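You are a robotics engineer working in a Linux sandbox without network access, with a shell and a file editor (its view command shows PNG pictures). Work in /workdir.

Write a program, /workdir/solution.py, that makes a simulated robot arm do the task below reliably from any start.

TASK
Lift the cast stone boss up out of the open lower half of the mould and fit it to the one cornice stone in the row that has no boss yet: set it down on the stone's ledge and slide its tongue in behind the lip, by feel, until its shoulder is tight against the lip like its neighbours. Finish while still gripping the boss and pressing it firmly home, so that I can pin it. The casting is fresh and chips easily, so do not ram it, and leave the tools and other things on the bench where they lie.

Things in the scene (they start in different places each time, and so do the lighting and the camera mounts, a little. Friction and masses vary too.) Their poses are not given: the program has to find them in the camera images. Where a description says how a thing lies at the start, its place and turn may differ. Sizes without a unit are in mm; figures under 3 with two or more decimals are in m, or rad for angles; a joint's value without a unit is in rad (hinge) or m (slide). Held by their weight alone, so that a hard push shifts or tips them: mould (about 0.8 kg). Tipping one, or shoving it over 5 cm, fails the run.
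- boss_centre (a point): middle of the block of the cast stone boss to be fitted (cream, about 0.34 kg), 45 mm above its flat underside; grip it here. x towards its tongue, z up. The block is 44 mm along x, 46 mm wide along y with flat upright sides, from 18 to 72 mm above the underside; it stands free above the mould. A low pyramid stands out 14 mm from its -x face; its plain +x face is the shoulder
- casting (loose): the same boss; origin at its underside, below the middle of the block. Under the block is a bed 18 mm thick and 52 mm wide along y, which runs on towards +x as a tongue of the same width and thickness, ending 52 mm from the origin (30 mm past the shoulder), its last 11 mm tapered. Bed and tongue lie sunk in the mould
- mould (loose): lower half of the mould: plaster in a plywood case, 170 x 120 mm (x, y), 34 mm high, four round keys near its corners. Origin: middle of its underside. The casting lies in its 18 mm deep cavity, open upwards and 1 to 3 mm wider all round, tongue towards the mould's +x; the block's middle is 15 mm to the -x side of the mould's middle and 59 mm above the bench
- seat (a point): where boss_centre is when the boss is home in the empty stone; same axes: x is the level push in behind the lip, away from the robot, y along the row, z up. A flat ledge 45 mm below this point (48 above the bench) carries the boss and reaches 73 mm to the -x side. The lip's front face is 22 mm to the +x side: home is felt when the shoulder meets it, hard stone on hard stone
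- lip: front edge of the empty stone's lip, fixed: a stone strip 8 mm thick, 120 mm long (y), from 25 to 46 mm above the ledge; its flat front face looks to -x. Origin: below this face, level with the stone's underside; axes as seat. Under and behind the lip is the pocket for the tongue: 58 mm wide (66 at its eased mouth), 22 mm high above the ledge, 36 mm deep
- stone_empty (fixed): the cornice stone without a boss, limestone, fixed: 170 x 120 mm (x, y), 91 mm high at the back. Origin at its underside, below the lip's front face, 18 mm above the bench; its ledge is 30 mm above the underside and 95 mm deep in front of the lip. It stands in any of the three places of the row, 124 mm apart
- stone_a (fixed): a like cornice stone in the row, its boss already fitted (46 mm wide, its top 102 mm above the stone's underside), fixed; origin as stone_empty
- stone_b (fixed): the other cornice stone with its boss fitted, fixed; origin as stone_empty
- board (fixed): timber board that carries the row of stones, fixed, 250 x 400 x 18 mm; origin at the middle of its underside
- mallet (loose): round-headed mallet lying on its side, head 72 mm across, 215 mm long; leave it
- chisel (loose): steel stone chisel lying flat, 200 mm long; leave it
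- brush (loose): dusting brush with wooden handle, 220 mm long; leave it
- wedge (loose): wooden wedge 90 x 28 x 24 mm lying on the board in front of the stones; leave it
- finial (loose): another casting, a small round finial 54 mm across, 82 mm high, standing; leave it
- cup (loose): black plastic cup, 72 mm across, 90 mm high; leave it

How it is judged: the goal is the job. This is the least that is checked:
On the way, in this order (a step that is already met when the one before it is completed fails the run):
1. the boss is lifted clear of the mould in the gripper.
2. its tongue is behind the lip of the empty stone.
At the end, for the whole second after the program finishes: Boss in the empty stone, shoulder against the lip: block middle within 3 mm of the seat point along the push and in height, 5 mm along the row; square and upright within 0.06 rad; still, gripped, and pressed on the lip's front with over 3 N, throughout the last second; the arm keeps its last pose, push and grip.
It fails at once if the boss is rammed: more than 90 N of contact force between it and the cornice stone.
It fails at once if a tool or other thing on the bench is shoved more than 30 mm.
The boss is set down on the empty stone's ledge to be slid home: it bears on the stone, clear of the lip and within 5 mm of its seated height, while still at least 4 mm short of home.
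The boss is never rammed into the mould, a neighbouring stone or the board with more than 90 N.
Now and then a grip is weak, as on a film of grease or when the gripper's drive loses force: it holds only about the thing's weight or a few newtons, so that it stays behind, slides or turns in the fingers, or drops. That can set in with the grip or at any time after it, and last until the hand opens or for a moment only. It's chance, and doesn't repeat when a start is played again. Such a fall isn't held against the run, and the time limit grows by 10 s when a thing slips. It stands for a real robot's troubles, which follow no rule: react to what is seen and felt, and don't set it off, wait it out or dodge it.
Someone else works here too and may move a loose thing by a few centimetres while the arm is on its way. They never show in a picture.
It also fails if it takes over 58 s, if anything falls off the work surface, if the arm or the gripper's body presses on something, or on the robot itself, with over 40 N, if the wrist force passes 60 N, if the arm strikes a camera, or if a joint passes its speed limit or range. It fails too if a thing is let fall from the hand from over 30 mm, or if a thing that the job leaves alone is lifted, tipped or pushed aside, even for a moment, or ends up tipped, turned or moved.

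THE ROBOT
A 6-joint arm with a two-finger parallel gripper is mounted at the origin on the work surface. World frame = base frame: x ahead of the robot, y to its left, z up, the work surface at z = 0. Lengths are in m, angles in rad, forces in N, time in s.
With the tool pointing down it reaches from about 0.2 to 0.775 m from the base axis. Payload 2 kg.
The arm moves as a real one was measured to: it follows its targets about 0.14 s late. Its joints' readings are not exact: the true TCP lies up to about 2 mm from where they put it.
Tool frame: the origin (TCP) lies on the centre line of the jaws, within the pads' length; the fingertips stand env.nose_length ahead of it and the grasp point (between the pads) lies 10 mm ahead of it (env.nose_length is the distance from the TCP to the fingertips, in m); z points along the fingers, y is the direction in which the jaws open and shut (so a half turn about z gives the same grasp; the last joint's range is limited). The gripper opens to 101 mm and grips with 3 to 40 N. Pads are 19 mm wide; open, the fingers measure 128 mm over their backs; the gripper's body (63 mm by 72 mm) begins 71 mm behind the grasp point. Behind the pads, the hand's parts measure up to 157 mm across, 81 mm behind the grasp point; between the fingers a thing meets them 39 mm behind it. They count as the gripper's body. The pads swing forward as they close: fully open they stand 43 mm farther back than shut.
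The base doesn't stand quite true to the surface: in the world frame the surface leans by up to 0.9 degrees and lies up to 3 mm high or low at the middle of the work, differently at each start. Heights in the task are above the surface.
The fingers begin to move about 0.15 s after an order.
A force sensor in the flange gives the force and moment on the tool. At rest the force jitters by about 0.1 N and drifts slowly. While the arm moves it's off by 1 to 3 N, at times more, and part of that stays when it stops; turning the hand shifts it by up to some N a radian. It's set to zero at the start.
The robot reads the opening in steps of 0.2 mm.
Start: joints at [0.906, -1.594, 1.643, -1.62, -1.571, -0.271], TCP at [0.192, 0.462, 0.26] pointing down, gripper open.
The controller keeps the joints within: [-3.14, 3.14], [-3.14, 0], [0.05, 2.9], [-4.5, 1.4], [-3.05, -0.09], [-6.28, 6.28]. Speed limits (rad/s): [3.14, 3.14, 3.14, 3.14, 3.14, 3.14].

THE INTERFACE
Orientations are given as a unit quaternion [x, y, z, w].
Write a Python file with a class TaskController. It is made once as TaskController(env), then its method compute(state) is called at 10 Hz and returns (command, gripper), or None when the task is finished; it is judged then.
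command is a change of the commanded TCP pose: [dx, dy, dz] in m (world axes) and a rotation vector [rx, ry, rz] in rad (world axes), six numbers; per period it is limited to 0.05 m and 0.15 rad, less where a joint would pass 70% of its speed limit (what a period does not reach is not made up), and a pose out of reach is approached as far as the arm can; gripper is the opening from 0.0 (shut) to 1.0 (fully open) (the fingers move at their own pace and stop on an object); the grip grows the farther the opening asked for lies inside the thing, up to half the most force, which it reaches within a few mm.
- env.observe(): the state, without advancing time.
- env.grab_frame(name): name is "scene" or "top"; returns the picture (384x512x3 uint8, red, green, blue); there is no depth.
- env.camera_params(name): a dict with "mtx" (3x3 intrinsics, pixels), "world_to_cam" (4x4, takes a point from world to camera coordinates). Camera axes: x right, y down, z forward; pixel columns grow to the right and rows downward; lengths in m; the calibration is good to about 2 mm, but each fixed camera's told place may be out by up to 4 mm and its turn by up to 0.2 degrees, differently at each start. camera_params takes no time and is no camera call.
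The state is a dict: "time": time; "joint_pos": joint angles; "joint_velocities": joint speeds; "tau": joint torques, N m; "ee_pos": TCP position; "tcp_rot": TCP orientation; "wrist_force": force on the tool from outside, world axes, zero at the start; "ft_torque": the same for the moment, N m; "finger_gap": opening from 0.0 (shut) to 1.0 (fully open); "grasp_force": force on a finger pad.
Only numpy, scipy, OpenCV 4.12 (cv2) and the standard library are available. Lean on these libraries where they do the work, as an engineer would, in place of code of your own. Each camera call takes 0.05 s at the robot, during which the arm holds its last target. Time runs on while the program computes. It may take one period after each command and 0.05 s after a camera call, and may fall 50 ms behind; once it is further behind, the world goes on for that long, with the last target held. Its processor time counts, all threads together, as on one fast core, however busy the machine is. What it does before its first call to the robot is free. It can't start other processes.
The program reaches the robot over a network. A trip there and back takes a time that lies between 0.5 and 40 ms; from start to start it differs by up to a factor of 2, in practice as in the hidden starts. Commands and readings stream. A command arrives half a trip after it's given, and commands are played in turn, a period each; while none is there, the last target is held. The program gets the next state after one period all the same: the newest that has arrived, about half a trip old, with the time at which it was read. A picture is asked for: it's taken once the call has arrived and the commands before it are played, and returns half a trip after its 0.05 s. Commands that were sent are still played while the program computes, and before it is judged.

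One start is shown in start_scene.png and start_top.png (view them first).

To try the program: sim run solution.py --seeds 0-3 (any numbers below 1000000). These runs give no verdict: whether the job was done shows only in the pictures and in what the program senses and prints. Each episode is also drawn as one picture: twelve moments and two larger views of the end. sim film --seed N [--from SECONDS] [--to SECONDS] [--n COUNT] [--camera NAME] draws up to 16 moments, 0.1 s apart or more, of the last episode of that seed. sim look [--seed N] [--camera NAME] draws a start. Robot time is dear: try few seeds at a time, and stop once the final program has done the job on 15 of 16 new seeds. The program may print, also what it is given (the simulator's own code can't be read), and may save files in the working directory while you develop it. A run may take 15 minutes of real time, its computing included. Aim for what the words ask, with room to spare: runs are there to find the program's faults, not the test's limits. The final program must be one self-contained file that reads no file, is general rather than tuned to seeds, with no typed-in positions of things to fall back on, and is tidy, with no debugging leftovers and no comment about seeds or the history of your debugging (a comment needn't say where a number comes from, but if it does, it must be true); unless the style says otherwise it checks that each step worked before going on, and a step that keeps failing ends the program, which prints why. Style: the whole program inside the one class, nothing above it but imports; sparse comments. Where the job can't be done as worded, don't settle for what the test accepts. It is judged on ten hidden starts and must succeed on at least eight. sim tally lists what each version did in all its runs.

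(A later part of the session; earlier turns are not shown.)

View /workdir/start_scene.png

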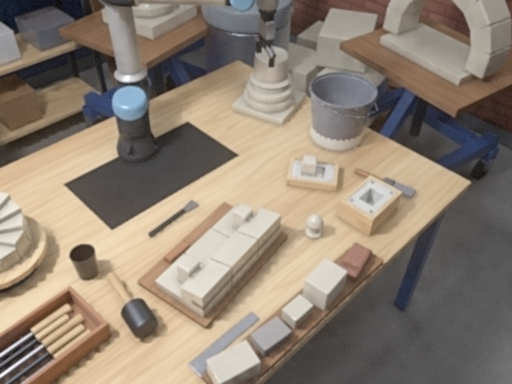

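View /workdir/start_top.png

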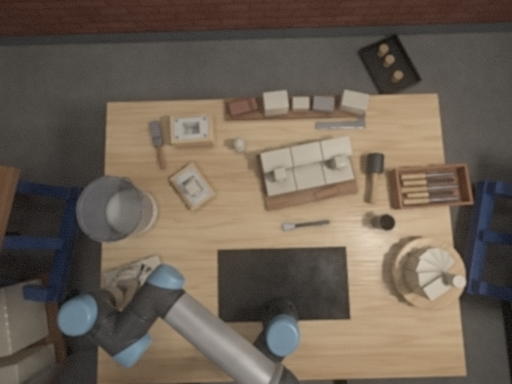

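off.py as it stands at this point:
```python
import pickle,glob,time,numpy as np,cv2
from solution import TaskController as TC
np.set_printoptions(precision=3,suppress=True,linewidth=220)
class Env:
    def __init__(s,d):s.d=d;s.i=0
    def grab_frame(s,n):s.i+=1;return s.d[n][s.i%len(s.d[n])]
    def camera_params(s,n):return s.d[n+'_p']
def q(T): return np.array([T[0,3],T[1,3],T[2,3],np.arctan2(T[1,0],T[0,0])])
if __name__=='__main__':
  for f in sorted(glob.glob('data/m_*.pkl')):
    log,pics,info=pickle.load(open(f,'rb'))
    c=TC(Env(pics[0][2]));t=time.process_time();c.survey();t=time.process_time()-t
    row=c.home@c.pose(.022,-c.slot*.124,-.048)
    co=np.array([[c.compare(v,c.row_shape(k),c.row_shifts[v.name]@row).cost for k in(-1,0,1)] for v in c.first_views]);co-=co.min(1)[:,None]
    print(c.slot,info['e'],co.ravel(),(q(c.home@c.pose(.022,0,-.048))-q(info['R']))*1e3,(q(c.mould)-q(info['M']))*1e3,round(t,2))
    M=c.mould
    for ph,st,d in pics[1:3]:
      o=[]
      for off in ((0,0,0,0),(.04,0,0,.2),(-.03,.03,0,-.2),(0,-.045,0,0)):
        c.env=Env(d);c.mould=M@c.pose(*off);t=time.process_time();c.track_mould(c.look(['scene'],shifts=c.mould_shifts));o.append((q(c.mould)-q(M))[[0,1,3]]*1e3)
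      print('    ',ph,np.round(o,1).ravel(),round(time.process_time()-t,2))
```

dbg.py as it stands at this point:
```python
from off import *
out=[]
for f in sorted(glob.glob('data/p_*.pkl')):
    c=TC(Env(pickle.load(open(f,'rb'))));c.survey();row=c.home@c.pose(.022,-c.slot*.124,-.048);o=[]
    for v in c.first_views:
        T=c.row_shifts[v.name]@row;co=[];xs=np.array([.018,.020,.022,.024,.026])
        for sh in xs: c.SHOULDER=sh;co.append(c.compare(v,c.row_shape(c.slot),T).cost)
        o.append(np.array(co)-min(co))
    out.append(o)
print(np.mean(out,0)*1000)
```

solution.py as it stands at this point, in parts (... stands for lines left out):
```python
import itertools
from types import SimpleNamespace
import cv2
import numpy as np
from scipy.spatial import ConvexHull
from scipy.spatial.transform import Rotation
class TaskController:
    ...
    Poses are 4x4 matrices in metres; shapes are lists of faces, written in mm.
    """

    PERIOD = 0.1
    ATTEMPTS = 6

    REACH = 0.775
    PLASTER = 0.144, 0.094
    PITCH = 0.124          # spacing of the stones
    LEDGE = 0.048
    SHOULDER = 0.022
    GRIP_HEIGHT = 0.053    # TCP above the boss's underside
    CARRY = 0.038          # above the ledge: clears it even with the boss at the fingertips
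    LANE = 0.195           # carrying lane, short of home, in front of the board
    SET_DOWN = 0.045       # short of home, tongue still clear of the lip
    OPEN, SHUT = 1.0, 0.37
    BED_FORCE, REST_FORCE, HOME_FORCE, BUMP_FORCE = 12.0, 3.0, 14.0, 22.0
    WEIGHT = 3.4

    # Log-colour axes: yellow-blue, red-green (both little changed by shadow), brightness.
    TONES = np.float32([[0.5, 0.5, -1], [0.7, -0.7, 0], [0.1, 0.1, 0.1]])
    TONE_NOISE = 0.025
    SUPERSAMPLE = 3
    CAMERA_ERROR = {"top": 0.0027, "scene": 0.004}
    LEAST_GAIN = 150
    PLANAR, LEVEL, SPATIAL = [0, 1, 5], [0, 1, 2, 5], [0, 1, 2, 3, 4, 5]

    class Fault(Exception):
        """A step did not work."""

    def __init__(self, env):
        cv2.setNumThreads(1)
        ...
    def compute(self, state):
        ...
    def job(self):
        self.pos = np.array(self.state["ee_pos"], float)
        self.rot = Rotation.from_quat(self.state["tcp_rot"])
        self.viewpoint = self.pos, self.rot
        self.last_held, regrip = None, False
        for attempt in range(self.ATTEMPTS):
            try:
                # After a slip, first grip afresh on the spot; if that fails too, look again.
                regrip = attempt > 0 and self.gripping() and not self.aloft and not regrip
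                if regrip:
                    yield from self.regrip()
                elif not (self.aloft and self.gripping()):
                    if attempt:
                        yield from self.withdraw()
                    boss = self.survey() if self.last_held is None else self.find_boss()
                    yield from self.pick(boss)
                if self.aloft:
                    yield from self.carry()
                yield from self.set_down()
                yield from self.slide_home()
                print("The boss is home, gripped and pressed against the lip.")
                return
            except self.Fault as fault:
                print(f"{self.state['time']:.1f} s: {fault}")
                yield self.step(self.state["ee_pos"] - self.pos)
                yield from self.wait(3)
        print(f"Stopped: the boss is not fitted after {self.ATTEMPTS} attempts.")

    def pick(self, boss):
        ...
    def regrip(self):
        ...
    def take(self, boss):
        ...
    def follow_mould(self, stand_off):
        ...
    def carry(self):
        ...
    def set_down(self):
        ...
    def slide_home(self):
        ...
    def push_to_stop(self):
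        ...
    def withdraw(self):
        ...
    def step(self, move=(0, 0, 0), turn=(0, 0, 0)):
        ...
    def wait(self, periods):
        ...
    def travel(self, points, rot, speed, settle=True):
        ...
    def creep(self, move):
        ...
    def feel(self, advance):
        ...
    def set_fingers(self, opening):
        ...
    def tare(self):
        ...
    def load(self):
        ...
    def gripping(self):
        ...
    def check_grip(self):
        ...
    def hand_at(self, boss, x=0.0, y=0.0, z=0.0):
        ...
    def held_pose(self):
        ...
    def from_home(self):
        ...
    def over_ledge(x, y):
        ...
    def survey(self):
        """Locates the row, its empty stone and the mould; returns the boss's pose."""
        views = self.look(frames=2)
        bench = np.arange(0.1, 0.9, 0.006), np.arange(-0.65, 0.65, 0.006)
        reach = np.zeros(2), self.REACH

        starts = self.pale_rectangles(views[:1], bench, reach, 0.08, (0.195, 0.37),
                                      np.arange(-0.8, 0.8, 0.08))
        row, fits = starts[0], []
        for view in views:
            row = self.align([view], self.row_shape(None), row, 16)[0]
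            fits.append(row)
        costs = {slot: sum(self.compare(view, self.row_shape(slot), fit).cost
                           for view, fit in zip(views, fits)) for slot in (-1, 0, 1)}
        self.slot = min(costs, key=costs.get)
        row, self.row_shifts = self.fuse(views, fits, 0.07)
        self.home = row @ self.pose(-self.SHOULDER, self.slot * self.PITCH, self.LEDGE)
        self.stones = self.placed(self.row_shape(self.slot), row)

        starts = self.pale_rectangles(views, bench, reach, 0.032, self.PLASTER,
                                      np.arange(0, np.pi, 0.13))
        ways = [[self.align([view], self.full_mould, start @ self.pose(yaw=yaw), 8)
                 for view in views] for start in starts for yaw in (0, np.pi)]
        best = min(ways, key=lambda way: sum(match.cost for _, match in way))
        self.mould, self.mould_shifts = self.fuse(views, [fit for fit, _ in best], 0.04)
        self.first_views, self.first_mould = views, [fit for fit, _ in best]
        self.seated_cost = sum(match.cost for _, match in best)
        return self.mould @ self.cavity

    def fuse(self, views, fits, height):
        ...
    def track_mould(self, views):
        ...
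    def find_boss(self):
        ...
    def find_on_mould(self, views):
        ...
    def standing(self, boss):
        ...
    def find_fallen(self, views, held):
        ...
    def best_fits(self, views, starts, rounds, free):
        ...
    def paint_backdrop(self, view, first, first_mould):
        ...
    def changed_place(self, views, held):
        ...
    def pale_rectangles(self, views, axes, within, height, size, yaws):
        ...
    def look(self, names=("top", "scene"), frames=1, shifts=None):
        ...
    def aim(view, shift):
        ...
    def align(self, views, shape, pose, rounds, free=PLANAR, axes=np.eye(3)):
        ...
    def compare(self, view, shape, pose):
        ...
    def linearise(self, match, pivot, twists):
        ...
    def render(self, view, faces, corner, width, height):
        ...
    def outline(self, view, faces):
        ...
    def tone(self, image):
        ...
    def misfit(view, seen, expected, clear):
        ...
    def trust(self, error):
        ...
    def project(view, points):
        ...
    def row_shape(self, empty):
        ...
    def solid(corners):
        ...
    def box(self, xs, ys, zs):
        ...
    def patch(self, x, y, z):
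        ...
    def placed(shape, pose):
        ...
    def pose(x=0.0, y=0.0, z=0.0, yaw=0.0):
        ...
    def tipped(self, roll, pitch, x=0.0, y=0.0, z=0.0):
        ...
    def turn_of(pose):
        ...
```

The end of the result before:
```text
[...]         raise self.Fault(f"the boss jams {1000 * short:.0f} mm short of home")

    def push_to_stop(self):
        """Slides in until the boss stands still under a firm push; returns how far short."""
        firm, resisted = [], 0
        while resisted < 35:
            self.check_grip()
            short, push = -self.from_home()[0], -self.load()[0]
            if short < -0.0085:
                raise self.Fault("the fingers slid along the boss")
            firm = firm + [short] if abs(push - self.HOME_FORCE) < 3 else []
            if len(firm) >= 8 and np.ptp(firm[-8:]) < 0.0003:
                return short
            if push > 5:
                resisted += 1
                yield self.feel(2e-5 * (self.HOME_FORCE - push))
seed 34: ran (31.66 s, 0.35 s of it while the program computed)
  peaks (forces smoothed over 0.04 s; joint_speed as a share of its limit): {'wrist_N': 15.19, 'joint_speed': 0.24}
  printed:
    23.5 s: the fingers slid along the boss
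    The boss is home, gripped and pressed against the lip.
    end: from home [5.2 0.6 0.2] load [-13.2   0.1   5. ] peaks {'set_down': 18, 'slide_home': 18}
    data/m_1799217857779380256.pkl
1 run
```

```bash
cd /workdir; python3 - <<'E'
s=open('solution.py').read()
def rep(a,b):
    global s
    assert s.count(a)==1,a
    s=s.replace(a,b)
rep('''                print("The boss is home, gripped and pressed against the lip.")
''','''                print(f"The boss is home and gripped, pushed with {-self.load()[0]:.0f} N, "
                      f"{(1000 * self.from_home()).round(1)} mm from where the seat was seen.")
''')
rep("    PLASTER = 0.144, 0.094\n","    PLASTER = 0.144, 0.094  # the mould's white face\n")
rep("    LEAST_GAIN = 150\n","    LEAST_GAIN = 150       # misfit a drawn boss must remove to count as found\n")
rep('''        row, fits = starts[0], []
''','''        row, fits = starts[0], []
''')
open('solution.py','w').write(s)
E
sed -n '200,$p' solution.py; awk 'length>100' solution.py
```

```bash
cd /workdir; sim run solution.py --seeds 100-107 | grep -vE "printed"
```

```text
                resisted += 1
                yield self.feel(2e-5 * (self.HOME_FORCE - push))
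            else:
                near_contact = short < 0.007 or 0.02 < short < 0.037
                yield self.feel(0.0006 if near_contact else 0.0014)
        raise self.Fault("the boss will not take a firm push")

    def withdraw(self):
        """Lets go and clears the cameras' view."""
        self.aloft = False
        if self.gripping():
            yield from self.travel([self.pos - 0.001 * self.home[:3, 0]], self.rot, 0.02)
        yield from self.set_fingers(self.OPEN)
        pos, rot = self.viewpoint
        yield from self.travel([self.pos + [0, 0, 0.06]], self.rot, 0.2, settle=False)
        yield from self.travel([np.r_[self.pos[:2], pos[2]], pos], rot, 0.35)

    # ---- moving and feeling ----

    def step(self, move=(0, 0, 0), turn=(0, 0, 0)):
        self.pos = self.pos + move
        self.rot = Rotation.from_rotvec(turn) * self.rot
        return np.r_[move, turn], self.opening

    def wait(self, periods):
        for _ in range(periods):
            yield self.step()

    def travel(self, points, rot, speed, settle=True):
        """Follows a polyline with rounded corners; stops on a bump or a lost boss."""
        path = np.vstack([self.pos, *points])
        length = np.r_[0, np.cumsum(np.linalg.norm(np.diff(path, axis=0), axis=1))]
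        turn = (rot * self.rot.inv()).as_rotvec()
        count = int(max(length[-1] / speed, np.linalg.norm(turn) / 1.0) / self.PERIOD) + 1
        marks = np.linspace(0, length[-1], count + 1)
        rates = [np.diff(np.interp(marks, length, axis)) for axis in path.T]
        rates += [np.full(count, angle / count) for angle in turn]
        moves = np.transpose([np.convolve(r, np.array([1, 2, 3, 2, 1]) / 9) for r in rates])
        forces = []
        for move in np.vstack([moves, np.zeros((3 * settle, 6))]):
            yield self.step(move[:3], move[3:])
            if self.aloft:
                self.check_grip()
            forces = forces[-3:] + [np.array(self.state["wrist_force"])]
            if self.opening == self.OPEN or self.aloft:
                if np.linalg.norm(forces[-1] - forces[0]) > self.BUMP_FORCE:
                    raise self.Fault("the hand bumped into something")
        if settle and np.linalg.norm(self.state["ee_pos"] - self.pos) > 0.005:
            raise self.Fault("the arm did not reach its target")

    def creep(self, move):
        """Moves slowly; backs off a little and stops if the hand touches something."""
        before = np.array(self.state["wrist_force"])
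        for part in [move / 16] * 16 + [0 * move] * 2:
            yield self.step(part)
            if np.linalg.norm(self.state["wrist_force"] - before) > 5:
                yield self.step(self.state["ee_pos"] - self.pos - 0.3 * move)
                yield from self.wait(2)
                return

    def feel(self, advance):
        """One step along the push, yielding sideways and bearing lightly on the ledge."""
        _, side, up = self.load()
        give = np.clip([2e-5 * side, 1.2e-5 * (up - self.REST_FORCE)], -0.0004, 0.0004)
        return self.step(self.home[:3, :3] @ np.r_[advance, give])

    def set_fingers(self, opening):
        self.opening = opening
        yield from self.wait(4)
        for _ in range(12):
            gap = self.state["finger_gap"]
            yield self.step()
            if abs(self.state["finger_gap"] - gap) < 0.005:
                return

    def tare(self):
        readings = []
        for _ in range(3):
            yield self.step()
            readings.append(np.r_[self.state["wrist_force"], self.state["ft_torque"][2]])
        mean = np.mean(readings, axis=0)
        self.zero, self.zero_twist = mean[:3], mean[3]

    def load(self):
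        """Force on the boss from its surroundings, in the seat's axes."""
        return (self.state["wrist_force"] - self.zero) @ self.home[:3, :3]

    def gripping(self):
        return 0.43 < self.state["finger_gap"] < 0.47 and self.state["grasp_force"] > 0.5

    def check_grip(self):
        if not self.gripping():
            raise self.Fault("the boss has left the fingers")
        self.last_held = self.held_pose()

    def hand_at(self, boss, x=0.0, y=0.0, z=0.0):
        return (boss @ [x, y, z + self.GRIP_HEIGHT, 1])[:3], self.turn_of(boss) * self.grasp

    def held_pose(self):
        held = self.pose(*self.state["ee_pos"])
        held[:3, :3] = (self.rot * self.grasp.inv()).as_matrix()
        return held @ self.pose(0, 0, -self.GRIP_HEIGHT)

    def from_home(self):
        return (np.linalg.inv(self.home) @ self.held_pose())[:3, 3]

    @staticmethod
    def over_ledge(x, y):
        return x > -0.06 and abs(y) < 0.015

    # ---- finding things ----

    def survey(self):
        """Locates the row, its empty stone and the mould; returns the boss's pose."""
        views = self.look(frames=2)
        bench = np.arange(0.1, 0.9, 0.006), np.arange(-0.65, 0.65, 0.006)
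        reach = np.zeros(2), self.REACH

        starts = self.pale_rectangles(views[:1], bench, reach, 0.08, (0.195, 0.37),
                                      np.arange(-0.8, 0.8, 0.08))
        row, fits = starts[0], []
        for view in views:
            row = self.align([view], self.row_shape(None), row, 16)[0]
            fits.append(row)
        costs = {slot: sum(self.compare(view, self.row_shape(slot), fit).cost
                           for view, fit in zip(views, fits)) for slot in (-1, 0, 1)}
        self.slot = min(costs, key=costs.get)
        row, self.row_shifts = self.fuse(views, fits, 0.07)
        self.home = row @ self.pose(-self.SHOULDER, self.slot * self.PITCH, self.LEDGE)
        self.stones = self.placed(self.row_shape(self.slot), row)

        starts = self.pale_rectangles(views, bench, reach, 0.032, self.PLASTER,
                                      np.arange(0, np.pi, 0.13))
        ways = [[self.align([view], self.full_mould, start @ self.pose(yaw=yaw), 8)
                 for view in views] for start in starts for yaw in (0, np.pi)]
        best = min(ways, key=lambda way: sum(match.cost for _, match in way))
        self.mould, self.mould_shifts = self.fuse(views, [fit for fit, _ in best], 0.04)
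        self.first_views, self.first_mould = views, [fit for fit, _ in best]
        self.seated_cost = sum(match.cost for _, match in best)
        return self.mould @ self.cavity

    def fuse(self, views, fits, height):
        """Weighs the cameras' fits and the bench's height; returns each camera's shift too."""
        if np.linalg.norm(fits[0][:3, 3] - fits[1][:3, 3]) > 0.03:
            raise self.Fault("the cameras disagree")
        rows, values = [[0, 0, 1 / 0.003]], [0]
        for view, fit in zip(views, fits):
            slant = (fit[:2, 3] - view.eye[:2]) / (view.eye[2] - height)
            rows += list(np.c_[np.eye(2), slant] / self.CAMERA_ERROR[view.name])
            values += list(fit[:2, 3] / self.CAMERA_ERROR[view.name])
        fused = self.pose(*np.linalg.lstsq(np.array(rows), np.array(values), rcond=None)[0])
        fused[:3, :3] = Rotation.from_matrix([fit[:3, :3] for fit in fits]).mean().as_matrix()
        return fused, {view.name: fit @ np.linalg.inv(fused) for view, fit in zip(views, fits)}

    def track_mould(self, views):
        x, y, z = self.mould[:3, 3]
        span = np.arange(-0.18, 0.18, 0.006)
        yaws = self.turn_of(self.mould).as_rotvec()[2] + np.arange(-0.52, 0.53, 0.13)
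        rough = self.pale_rectangles(views, (x + span, y + span), ((x, y), 0.08), z + 0.032,
                                     self.PLASTER, yaws)[0]
        rough[2, 3] = z
        fits = [self.align(views, self.full_mould, start, 10) for start in (self.mould, rough)]
        self.mould = min(fits, key=lambda fit: fit[1].cost)[0]

    def find_boss(self):
        """Searches round the place where the boss was last held."""
        held = self.last_held
        views = self.look(frames=2, shifts=self.mould_shifts)
        self.track_mould(views)
        to_mould = np.linalg.norm(held[:2, 3] - self.mould[:2, 3])
        if to_mould < 0.08:
            boss = self.find_on_mould(views)
            if boss is not None:
                return boss
        for view, first, fit in zip(views, self.first_views, self.first_mould):
            self.paint_backdrop(view, first, fit)
            if np.linalg.norm(held[:2, 3] - self.home[:2, 3]) < to_mould:
                self.aim(view, self.row_shifts[view.name])
            view.screens = self.stones + self.placed(self.empty_mould, self.mould)

        x, y, _ = (np.linalg.inv(self.home) @ held)[:3, 3]
        if self.over_ledge(x, y):
            starts = [self.home @ self.pose(x, y) for x in np.arange(0, -0.06, -0.008)]
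            boss, gain = self.best_fits(views, starts, 8, self.PLANAR)[0]
            if gain > self.LEAST_GAIN:
                return boss
        return self.find_fallen(views, held)

    def find_on_mould(self, views):
        """Tries the boss in the cavity, cocked on its rim and on top; None if it is not there."""
        seated = self.mould @ self.cavity
        empty, full = (sum(self.compare(view, shape, self.mould).cost for view in views)
                       for shape in (self.empty_mould, self.full_mould))
        if full < min(self.seated_cost + 0.04, empty - 0.15):
            return seated
        starts = [(self.pose(x, y, 0.018), self.PLANAR)
                  for x in (-0.012, 0.012) for y in (-0.012, 0.012)]
        starts += [(self.tipped(0, pitch, x, 0, z), self.LEVEL + [4])
                   for pitch, x, z in ((0.25, -0.004, 0.013), (-0.25, 0.004, 0.006))]
        starts += [(self.tipped(roll * side, 0, 0, y * side, z), self.LEVEL + [3])
                   for roll, y, z in ((0.4, 0.006, 0.009), (1.1, 0.015, 0.018),
                                      (1.6, 0, 0.044), (1.6, -0.025, 0.044)) for side in (1, -1)]
        for view in views:
            view.scenery = self.placed(self.empty_mould, self.mould)
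        fits = [self.align(views, self.boss_shape, seated @ start, 8, free, seated[:3, :3])
                for start, free in starts]
        for view in views:
            view.scenery = []
        boss, match = min(fits, key=lambda fit: fit[1].cost)
        if min(match.cost, full) > empty - 0.15:
            return None
        return seated if full < match.cost + 0.06 else self.standing(boss)

    def standing(self, boss):
        if boss[2, 2] < np.cos(0.65):
            raise self.Fault("the boss has toppled and cannot be gripped from above")
        return boss

    def find_fallen(self, views, held):
        """Tries every way the boss can lie; one that stands, even leaning, can be picked up."""
        for view in views:
            view.shadow = 0.85
        centre = self.changed_place(views, held)
        lies = (0, 0), (1.62, 0), (-1.62, 0), (0, -1.5), (0, np.pi)
        starts = [self.pose(*centre, yaw) @ self.tipped(*lie) @ self.pose(-0.004, 0, -0.033)
                  for yaw in np.arange(12) * np.pi / 6 for lie in lies]
        level = self.best_fits(views, starts, 3, self.LEVEL)
        leaning = self.best_fits(views, [fit for fit, _ in level[:10]], 10, self.SPATIAL)
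        level = self.best_fits(views, [fit for fit, _ in level[:3]], 8, self.LEVEL)
        boss, gain = leaning[0] if leaning[0][1] > 1.08 * level[0][1] else level[0]
        if gain < self.LEAST_GAIN:
            raise self.Fault("the boss is nowhere to be seen")
        return self.standing(boss)

    def best_fits(self, views, starts, rounds, free):
        fits = [self.align(views, self.boss_shape, start, rounds, free) for start in starts]
        return sorted(((fit, match.gain) for fit, match in fits), key=lambda fit: -fit[1])

    def paint_backdrop(self, view, first, first_mould):
        """Gives the view a picture of the bench without the boss, and the boss's colour."""
        block = self.project(first, (first_mould @ self.cavity @ [0, 0, 0.06, 1])[:3])
        colour = cv2.getRectSubPix(first.image, (7, 7), tuple(block)).mean(axis=(0, 1))
        outline = self.outline(first, self.placed(self.full_mould, first_mould))
        hole = cv2.dilate(outline, np.ones((5, 5), np.uint8))
        view.backdrop = np.float32(cv2.inpaint(np.uint8(first.image), hole, 3, cv2.INPAINT_TELEA))
        view.screens = self.stones
        match = self.compare(view, self.empty_mould, self.mould)
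        view.backdrop[match.window] = match.picture
        view.hue = colour / np.linalg.norm(colour)

    def changed_place(self, views, held):
        """The boss-sized spot near `held` where both views differ most from the backdrop."""
        span = np.arange(-0.18, 0.18, 0.006)
        grid = np.stack(np.meshgrid(held[0, 3] + span, held[1, 3] + span,
                                    np.arange(0.024, 0.11, 0.006)), axis=-1).reshape(-1, 3)
        score = 1.0
        for view in views:
            change = self.misfit(view, self.tone(view.image), self.tone(view.backdrop), 1)
            change = np.linalg.norm(change, axis=2)
            change = cv2.GaussianBlur(np.clip(change - 0.025, 0, 0.1), (0, 0), 5)
            u, v = np.clip(self.project(view, grid), 0, np.subtract(change.shape[::-1], 1)).T
            score = score * change[v.round().astype(int), u.round().astype(int)]
        return grid[score.argmax()]

    def pale_rectangles(self, views, axes, within, height, size, yaws):
        """Rough poses, best first, of a level rectangle bright and less yellow than the bench."""
        xs, ys = np.meshgrid(*axes, indexing="ij")
        grid = np.dstack([xs, ys, np.full_like(xs, height)])
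        pale = 1.0
        for view in views:
            pixels = np.float32(self.project(view, grid))
            tone = cv2.remap(self.tone(view.image), pixels, None, cv2.INTER_LINEAR)
            tone -= np.median(tone, axis=(0, 1))
            bright = np.clip((tone[..., 2] + 0.21) / 0.06, 0, 1)
            pale = np.minimum(pale, np.clip(-tone[..., 0] / 0.17, 0, 1) * bright)
        cell, rim = axes[0][1] - axes[0][0], 0.016
        half = int((np.hypot(*size) / 2 + rim) / cell) + 2
        dx, dy = np.mgrid[-half:half + 1, -half:half + 1] * cell
        scores = []
        for yaw in yaws:
            outside = np.maximum(abs(dx * np.cos(yaw) + dy * np.sin(yaw)) - size[0] / 2,
                                 abs(dy * np.cos(yaw) - dx * np.sin(yaw)) - size[1] / 2)
            face, border = outside < 0, (outside >= 0) & (outside < rim)
            kernel = np.float32(face / face.sum() - border / border.sum())
            scores.append(cv2.filter2D(pale, -1, kernel, borderType=cv2.BORDER_REPLICATE))
        centre, radius = within
        best = np.max(scores, axis=0) * (np.hypot(xs - centre[0], ys - centre[1]) < radius)
        found, least = [], max(0.2, 0.7 * best.max())
        while best.max() > least and len(found) < 3:
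            k = np.unravel_index(best.argmax(), best.shape)
            found.append(self.pose(xs[k], ys[k], 0, yaws[np.argmax([s[k] for s in scores])]))
            best[np.hypot(xs - xs[k], ys - ys[k]) < 0.08] = 0
        if not found:
            raise self.Fault("the mould or the row of stones is not in sight")
        return found

    # ---- render and compare ----

    def look(self, names=("top", "scene"), frames=1, shifts=None):
        views = []
        for name in names:
            image = np.float32(np.mean([self.env.grab_frame(name) for _ in range(frames)], axis=0))
            params = self.env.camera_params(name)
            view = SimpleNamespace(name=name, image=image, backdrop=None, screens=[], hue=None,
                                   shadow=0.0, scenery=[],
                                   told=params["mtx"] @ params["world_to_cam"][:3])
            self.aim(view, shifts[name] if shifts else np.eye(4))
            views.append(view)
        return views

    @staticmethod
    def aim(view, shift):
        view.matrix = view.told @ shift
        view.rays = np.linalg.inv(view.matrix[:, :3])
        view.eye = -view.rays @ view.matrix[:, 3]

    def align(self, views, shape, pose, rounds, free=PLANAR, axes=np.eye(3)):
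        """Gauss-Newton fit of a pose; `free` lists shifts along (0-2) and turns about `axes`."""
        pose = pose.copy()
        middle = np.r_[np.vstack([corners for _, corners in shape]).mean(axis=0), 1]
        twists = np.kron(np.eye(2), axes.T)[free]
        damping = np.diag(np.repeat([30.0, 0.1], 3)[free])
        for _ in range(rounds):
            pivot = (pose @ middle)[:3]
            matches = [self.compare(view, shape, pose) for view in views]
            normal, slope = map(sum, zip(*(self.linearise(m, pivot, twists) for m in matches)))
            change = 1.5 * np.linalg.solve(normal + damping, slope) @ twists
            turn = Rotation.from_rotvec(change[3:]).as_matrix()
            pose[:3, :3] = turn @ pose[:3, :3]
            pose[:3, 3] = turn @ (pose[:3, 3] - pivot) + pivot + change[:3]
            if abs(change[:3]).max() < 0.00015 and abs(change[3:]).max() < 0.002:
                break
        return pose, SimpleNamespace(cost=sum(m.cost for m in matches),
                                     gain=sum(m.gain for m in matches))

    def compare(self, view, shape, pose):
        """Draws the shape, gives each face its best colour and measures the misfit."""
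        faces = self.placed(shape, pose)
        region = cv2.dilate(self.outline(view, faces + view.scenery), np.ones((9, 9), np.uint8))
        left, top, width, height = cv2.boundingRect(region)
        if min(width, height) < 3:
            raise self.Fault("the thing sought is out of the picture")
        window = np.s_[top:top + height, left:left + width]
        region, image = region[window] > 0, view.image[window]
        cover, nearness = self.render(view, faces, np.array([left, top]), width, height)
        backdrop = np.zeros_like(image) if view.backdrop is None else view.backdrop[window]
        behind = cover[..., :1] * backdrop
        shares, target, seen = cover[region], (image - behind)[region], self.tone(image)[region]
        prior = np.tile(image[region].mean(axis=0), (cover.shape[2], 1))
        prior[0] -= backdrop[region].mean(axis=0)
        weight = np.ones(len(seen), np.float32)
        for _ in range(2):
            weighted = shares.T * weight
            colours = np.linalg.solve(weighted @ shares + 0.02 * np.eye(len(prior)),
                                      weighted @ target + 0.02 * prior)
            if view.hue is not None:
                colours = np.outer(colours @ view.hue, view.hue)
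                colours[0] = 0
            picture = behind + cover @ np.float32(colours)
            error = self.misfit(view, seen, self.tone(picture)[region], shares[:, 0])
            weight = self.trust(error)
        without = self.trust(self.misfit(view, seen, self.tone(backdrop)[region], 1))
        gain = np.log(weight / without).sum()
        return SimpleNamespace(view=view, window=window, region=region, picture=picture,
                               backdrop=backdrop, clear=cover[..., :1], nearness=nearness,
                               error=error, weight=weight, cost=-np.log(weight).mean(), gain=gain)

    def linearise(self, match, pivot, twists):
        view = match.view
        nearness = cv2.dilate(match.nearness, np.ones((5, 5), np.uint8))[match.region]
        on = nearness > 0
        v, u = (index[on] + span.start for index, span in zip(match.region.nonzero(), match.window))
        points = view.eye + np.c_[u, v, np.ones(len(u))] @ view.rays.T / nearness[on, None]
        down, across = ((drawn - match.clear * fixed)[match.region][on] for drawn, fixed in zip(
            np.gradient(self.tone(match.picture), axis=(0, 1)),
            np.gradient(self.tone(match.backdrop), axis=(0, 1))))
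        columns = []
        for twist in twists:
            motion = twist[:3] + np.cross(twist[3:], points - pivot)
            flow = (self.project(view, points + 1e-4 * motion) - np.c_[u, v]) / 1e-4
            columns.append(-(across * flow[:, :1] + down * flow[:, 1:]).ravel())
        weighted = np.array(columns) * np.repeat(match.weight[on], 3)
        return weighted @ np.transpose(columns), weighted @ match.error[on].ravel()

    def render(self, view, faces, corner, width, height):
        """Each face's blurred share of each pixel (layer 0: none), and the inverse depth."""
        fine = self.SUPERSAMPLE
        coloured = faces + view.scenery
        label = np.zeros((height * fine, width * fine), np.int32)
        nearness = np.zeros(label.shape, np.float32)
        for index, (normal, corners) in enumerate(coloured + view.screens):
            distance = normal @ (corners[0] - view.eye)
            if distance >= 0:
                continue
            pixels = (self.project(view, corners) - corner + 0.5) * fine - 0.5
            low = np.maximum(pixels.min(axis=0), 0).astype(int)
            high = np.minimum(pixels.max(axis=0) + 2, label.shape[::-1]).astype(int)
            if (high <= low).any():
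                continue
            inside = np.zeros((high - low)[::-1], np.uint8)
            cv2.fillConvexPoly(inside, cv2.convexHull(np.int32((pixels - low) * 16)), 1, shift=4)
            u, v = ((np.arange(low[k], high[k]) + 0.5) / fine - 0.5 + corner[k] for k in (0, 1))
            a, b, c = normal @ view.rays / distance
            plane = np.float32(a * u + c) + np.float32(b * v)[:, None]
            part = np.s_[low[1]:high[1], low[0]:high[0]]
            front = (inside > 0) & (plane > nearness[part])
            nearness[part][front] = plane[front]
            label[part][front] = index + 1 if index < len(coloured) else 0
        nearness *= (label > 0) & (label <= len(faces))
        used = np.bincount(label.ravel()) > 0
        used[0] = True
        count = used.sum()
        pixel = (np.arange(height * fine) // fine * width)[:, None] + np.arange(width * fine) // fine
        cover = np.bincount((pixel * count + (np.cumsum(used) - 1)[label]).ravel(),
                            minlength=height * width * count).reshape(height, width, count)
        cover = cv2.GaussianBlur(np.float32(cover) / fine ** 2, (7, 7), 1.0)
        return np.atleast_3d(cover), nearness[1::fine, 1::fine].copy()

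    def outline(self, view, faces):
        pixels = self.project(view, np.vstack([corners for _, corners in faces]))
        mask = np.zeros(view.image.shape[:2], np.uint8)
        return cv2.fillConvexPoly(mask, cv2.convexHull(np.int32(pixels.round())), 1)

    def tone(self, image):
        return cv2.transform(np.log(np.maximum(image, 0) + 8), self.TONES)

    @staticmethod
    def misfit(view, seen, expected, clear):
        """Tone error; where the backdrop shows, darkening is partly excused as shadow."""
        error = seen - expected
        error[..., 2] -= view.shadow * clear * np.minimum(error[..., 2], 0)
        return error

    def trust(self, error):
        return 1 / (1 + (error ** 2).sum(axis=1) / self.TONE_NOISE ** 2)

    @staticmethod
    def project(view, points):
        scaled = points @ view.matrix[:, :3].T + view.matrix[:, 3]
        return scaled[..., :2] / scaled[..., 2:]

    # ---- shapes and poses ----

    def row_shape(self, empty):
        """Board and stones; the origin is on the bench below the middle of the middle lip."""
        faces = self.box((-155, 95), (-200, 200), (0, 18))
        for slot in (-1, 0, 1):
            sides = 1000 * slot * self.PITCH + np.array([-60, 60])
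            profile = (0, 58), (0, 94), (75, 109), (75, 58)
            faces += self.box((-95, 75), sides, (18, 48)) + self.box((0, 44), sides, (48, 58))
            faces += self.solid([(x, y, z) for x, z in profile for y in sides])
            if slot != empty:
                seat = self.pose(-self.SHOULDER, slot * self.PITCH, self.LEDGE)
                faces += self.placed(self.boss_shape, seat)
        return faces

    @staticmethod
    def solid(corners):
        corners = np.array(corners) / 1000
        planes = np.unique(ConvexHull(corners).equations.round(6), axis=0)
        return [(p[:3], corners[abs(corners @ p[:3] + p[3]) < 1e-5]) for p in planes]

    def box(self, xs, ys, zs):
        return self.solid(list(itertools.product(xs, ys, zs)))

    def patch(self, x, y, z):
        return [face for face in self.box((-x, x), (-y, y), (0, z)) if face[0][2] > 0.5]

    @staticmethod
    def placed(shape, pose):
        turn = pose[:3, :3]
        return [(turn @ normal, corners @ turn.T + pose[:3, 3]) for normal, corners in shape]

    @staticmethod
    def pose(x=0.0, y=0.0, z=0.0, yaw=0.0):
        c, s = np.cos(yaw), np.sin(yaw)
        return np.array([[c, -s, 0, x], [s, c, 0, y], [0, 0, 1, z], [0, 0, 0, 1]])

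    def tipped(self, roll, pitch, x=0.0, y=0.0, z=0.0):
        pose = self.pose(x, y, z)
        pose[:3, :3] = Rotation.from_rotvec([roll, pitch, 0]).as_matrix()
        return pose

    @staticmethod
    def turn_of(pose):
        return Rotation.from_matrix(pose[:3, :3])
        pixel = (np.arange(height * fine) // fine * width)[:, None] + np.arange(width * fine) // fine
```

```text
seed 100: ran (24.47 s, 1.27 s of it while the program computed)
  peaks (forces smoothed over 0.04 s; joint_speed as a share of its limit): {'wrist_N': 18.04, 'joint_speed': 0.21}
    The boss is home and gripped, pushed with 13 N, [-2.5  0.4  1.2] mm from where the seat was seen.
seed 101: ran (24.45 s, 0.84 s of it while the program computed)
  peaks (forces smoothed over 0.04 s; joint_speed as a share of its limit): {'wrist_N': 17.02, 'joint_speed': 0.22}
    The boss is home and gripped, pushed with 13 N, [ 0.6 -0.5  5. ] mm from where the seat was seen.
seed 102: ran (24.24 s, 0.33 s of it while the program computed)
  peaks (forces smoothed over 0.04 s; joint_speed as a share of its limit): {'wrist_N': 17.71, 'joint_speed': 0.4}
    The boss is home and gripped, pushed with 12 N, [ 1.4 -0.1 -0.2] mm from where the seat was seen.
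seed 103: ran (39.24 s, 0.92 s of it while the program computed)
  peaks (forces smoothed over 0.04 s; joint_speed as a share of its limit): {'wrist_N': 15.73, 'joint_speed': 0.47}
    7.4 s: the boss has left the fingers
    The boss is home and gripped, pushed with 12 N, [ 0.6 -0.7 -0.2] mm from where the seat was seen.
seed 104: ran (24.8 s, 1.69 s of it while the program computed)
  peaks (forces smoothed over 0.04 s; joint_speed as a share of its limit): {'wrist_N': 15.35, 'joint_speed': 0.25}
    The boss is home and gripped, pushed with 12 N, [ 1.2 -1.4  2.8] mm from where the seat was seen.
seed 105: ran (25.2 s, 0.59 s of it while the program computed)
  peaks (forces smoothed over 0.04 s; joint_speed as a share of its limit): {'wrist_N': 15.15, 'joint_speed': 0.2}
    The boss is home and gripped, pushed with 13 N, [ 5.7 -0.6  3.4] mm from where the seat was seen.
seed 106: ran (24.33 s, 0.62 s of it while the program computed)
  peaks (forces smoothed over 0.04 s; joint_speed as a share of its limit): {'wrist_N': 15.23, 'joint_speed': 0.3}
    The boss is home and gripped, pushed with 12 N, [3.3 0.3 1.8] mm from where the seat was seen.
seed 107: ran (24.67 s, 0.87 s of it while the program computed)
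  peaks (forces smoothed over 0.04 s; joint_speed as a share of its limit): {'wrist_N': 16.54, 'joint_speed': 0.2}
    The boss is home and gripped, pushed with 12 N, [0.6 1.9 0.7] mm from where the seat was seen.
seed 100 drawn, picture: /workdir/pics/film_66_100.png
seed 101 drawn, picture: /workdir/pics/film_66_101.png
seed 102 drawn, picture: /workdir/pics/film_66_102.png
seed 103 drawn, picture: /workdir/pics/film_66_103.png
seed 104 drawn, picture: /workdir/pics/film_66_104.png
seed 105 drawn, picture: /workdir/pics/film_66_105.png
seed 106 drawn, picture: /workdir/pics/film_66_106.png
seed 107 drawn, picture: /workdir/pics/film_66_107.png
8 run
```

```bash
cd /workdir; cat > dbg.py <<'E'
from off import *
def envof(d):
    if 'top_p' in d:return Env(d)
    o={}
    for n,(im,P) in d.items(): o[n]=[im];o[n+'_p']=dict(mtx=np.eye(3),world_to_cam=P)
    return Env(o)
class C(TC):
    def pale_rectangles(s,*a):
        r=super().pale_rectangles(*a);s.n=getattr(s,'n',[])+[len(r)];return r
    def align(s,V,sh,*a):
        r=super().align(V,sh,*a)
        if sh is s.full_mould:s.mc=getattr(s,'mc',[])+[r[1].cost]
        return r
S=[pickle.load(open(f,'rb'))[1][0][2] for f in sorted(glob.glob('data/m_*.pkl'))]+[pickle.load(open(f,'rb')) for f in sorted(glob.glob('data/p_*.pkl'))]
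S+=[{v.name:(v.image,v.told) for v in pickle.load(open(f,'rb'))[1]['first_views']} for f in sorted(glob.glob('data/f_*.pkl'))]
seen=set()
for d in S:
    e=envof(d);k=e.camera_params('top');k=(k['mtx']@k['world_to_cam'][:3]).round(3).tobytes()
    if k in seen:continue
    seen.add(k);c=C(e);c.survey();row=c.home@c.pose(.022,-c.slot*.124,-.048)
    co=np.sort(np.sum([[c.compare(v,c.row_shape(k),c.row_shifts[v.name]@row).cost for k in(-1,0,1)] for v in c.first_views],0))
    m=np.sort(np.reshape(c.mc,(-1,2)).sum(1))
    print(c.n,'slot margin %.3f mould margin %.2f'%(co[1]-co[0],m[1]-m[0]),q(row),q(c.mould), 'dyaw %.3f'%(q(c.row_shifts['top'])[3]*2))
E
OPENBLAS_NUM_THREADS=1 python3 dbg.py
python3 - <<'E'
import cv2,numpy as np
t=[cv2.resize(cv2.imread(f'/workdir/pics/film_66_{s}.png')[860:1060,730:980],None,fx=1.9,fy=1.9,interpolation=cv2.INTER_CUBIC) for s in range(100,108)]
cv2.imwrite('/workdir/pics/a1.png',np.vstack([np.hstack(t[:4]),np.hstack(t[4:])]))
E
```

View /workdir/pics/a1.png

```text
[1, 2] slot margin 0.078 mould margin 0.30 [ 0.619 -0.176  0.    -0.294] [0.393 0.203 0.003 0.235] dyaw -0.013
[1, 3] slot margin 0.106 mould margin 0.28 [ 0.598 -0.078 -0.002 -0.006] [ 0.475  0.323 -0.    -0.281] dyaw -0.008
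[1, 2] slot margin 0.099 mould margin 0.30 [ 0.589 -0.13  -0.    -0.252] [0.449 0.289 0.003 0.013] dyaw -0.008
[1, 1] slot margin 0.061 mould margin 0.28 [ 0.67  -0.146  0.001 -0.257] [0.484 0.317 0.003 0.224] dyaw 0.007
[1, 3] slot margin 0.085 mould margin 0.32 [ 0.67  -0.155 -0.003 -0.158] [0.464 0.234 0.    0.53 ] dyaw -0.015
[1, 1] slot margin 0.088 mould margin 0.24 [ 0.592 -0.147 -0.001 -0.182] [ 0.43   0.224  0.002 -0.472] dyaw -0.008
[1, 2] slot margin 0.068 mould margin 0.18 [ 0.644 -0.147 -0.    -0.107] [ 0.554  0.282  0.001 -0.523] dyaw 0.002
[1, 1] slot margin 0.102 mould margin 0.24 [ 0.641  0.014 -0.003  0.172] [ 0.55   0.348 -0.003 -0.307] dyaw -0.006
[1, 2] slot margin 0.075 mould margin 0.19 [ 0.569 -0.063 -0.003  0.092] [ 0.445  0.362 -0.004 -0.488] dyaw 0.001
[1, 2] slot margin 0.086 mould margin 0.14 [ 0.495 -0.094 -0.003 -0.287] [ 0.444  0.234 -0.002 -0.024] dyaw -0.000
[1, 2] slot margin 0.104 mould margin 0.37 [ 0.657 -0.072  0.     0.087] [0.55  0.244 0.001 0.384] dyaw -0.005
[1, 3] slot margin 0.109 mould margin 0.21 [ 0.652 -0.162 -0.002 -0.221] [ 0.587  0.171 -0.    -0.274] dyaw 0.001
[2, 1] slot margin 0.109 mould margin 0.19 [ 0.605 -0.092 -0.003 -0.21 ] [ 0.466  0.32  -0.003  0.626] dyaw 0.008
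[1, 3] slot margin 0.094 mould margin 0.34 [ 0.655 -0.104 -0.002 -0.172] [0.509 0.29  0.    0.665] dyaw -0.004
[2, 1] slot margin 0.123 mould margin 0.25 [ 0.577 -0.128 -0.002 -0.273] [0.481 0.251 0.001 0.587] dyaw -0.014
[2, 1] slot margin 0.112 mould margin 0.23 [ 0.643 -0.144  0.     0.129] [0.448 0.153 0.001 0.547] dyaw -0.004
[1, 3] slot margin 0.082 mould margin 0.29 [ 0.619 -0.133 -0.003 -0.118] [ 0.405  0.358 -0.002 -0.055] dyaw -0.012
[2, 1] slot margin 0.062 mould margin 0.26 [ 0.597 -0.118 -0.003 -0.112] [ 0.535  0.361 -0.002  0.235] dyaw 0.015
[1, 2] slot margin 0.061 mould margin 0.24 [ 0.603 -0.107 -0.001 -0.135] [0.523 0.373 0.002 0.56 ] dyaw -0.008
[2, 2] slot margin 0.059 mould margin 0.19 [ 0.651 -0.14   0.    -0.285] [ 0.459  0.298  0.003 -0.222] dyaw -0.002
[1, 2] slot margin 0.061 mould margin 0.19 [ 0.674 -0.104  0.    -0.063] [0.475 0.305 0.001 0.026] dyaw -0.009
[2, 1] slot margin 0.106 mould margin 0.26 [ 0.633 -0.11   0.    -0.247] [0.484 0.291 0.001 0.222] dyaw 0.001
[1, 3] slot margin 0.076 mould margin 0.40 [ 0.662 -0.145 -0.    -0.135] [0.416 0.33  0.    0.571] dyaw -0.004
[1, 3] slot margin 0.085 mould margin 0.12 [ 0.669 -0.14  -0.001 -0.17 ] [ 0.48   0.202 -0.    -0.603] dyaw 0.010
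[2, 2] slot margin 0.097 mould margin 0.14 [ 0.557 -0.145 -0.003 -0.002] [ 0.477  0.2   -0.003 -0.562] dyaw 0.012
[1, 2] slot margin 0.112 mould margin 0.30 [ 0.545 -0.066 -0.001 -0.167] [ 0.509  0.328 -0.002 -0.014] dyaw 0.011
[2, 1] slot margin 0.068 mould margin 0.12 [ 0.559 -0.135 -0.001  0.026] [ 0.498  0.257  0.001 -0.257] dyaw -0.002
[1, 2] slot margin 0.050 mould margin 0.16 [ 0.597 -0.049 -0.    -0.041] [ 0.426  0.27  -0.002  0.164] dyaw 0.011
[1, 1] slot margin 0.115 mould margin 0.29 [ 0.627 -0.14   0.    -0.251] [ 0.428  0.378  0.002 -0.091] dyaw 0.005
[2, 2] slot margin 0.070 mould margin 0.24 [ 0.625 -0.14  -0.001  0.025] [ 0.444  0.37  -0.    -0.447] dyaw 0.001
[1, 3] slot margin 0.096 mould margin 0.34 [ 0.663 -0.122 -0.003 -0.044] [ 0.503  0.242 -0.001  0.311] dyaw -0.014
[1, 1] slot margin 0.074 mould margin 0.29 [ 0.62  -0.071 -0.002  0.056] [ 0.507  0.33  -0.001  0.596] dyaw 0.002
```

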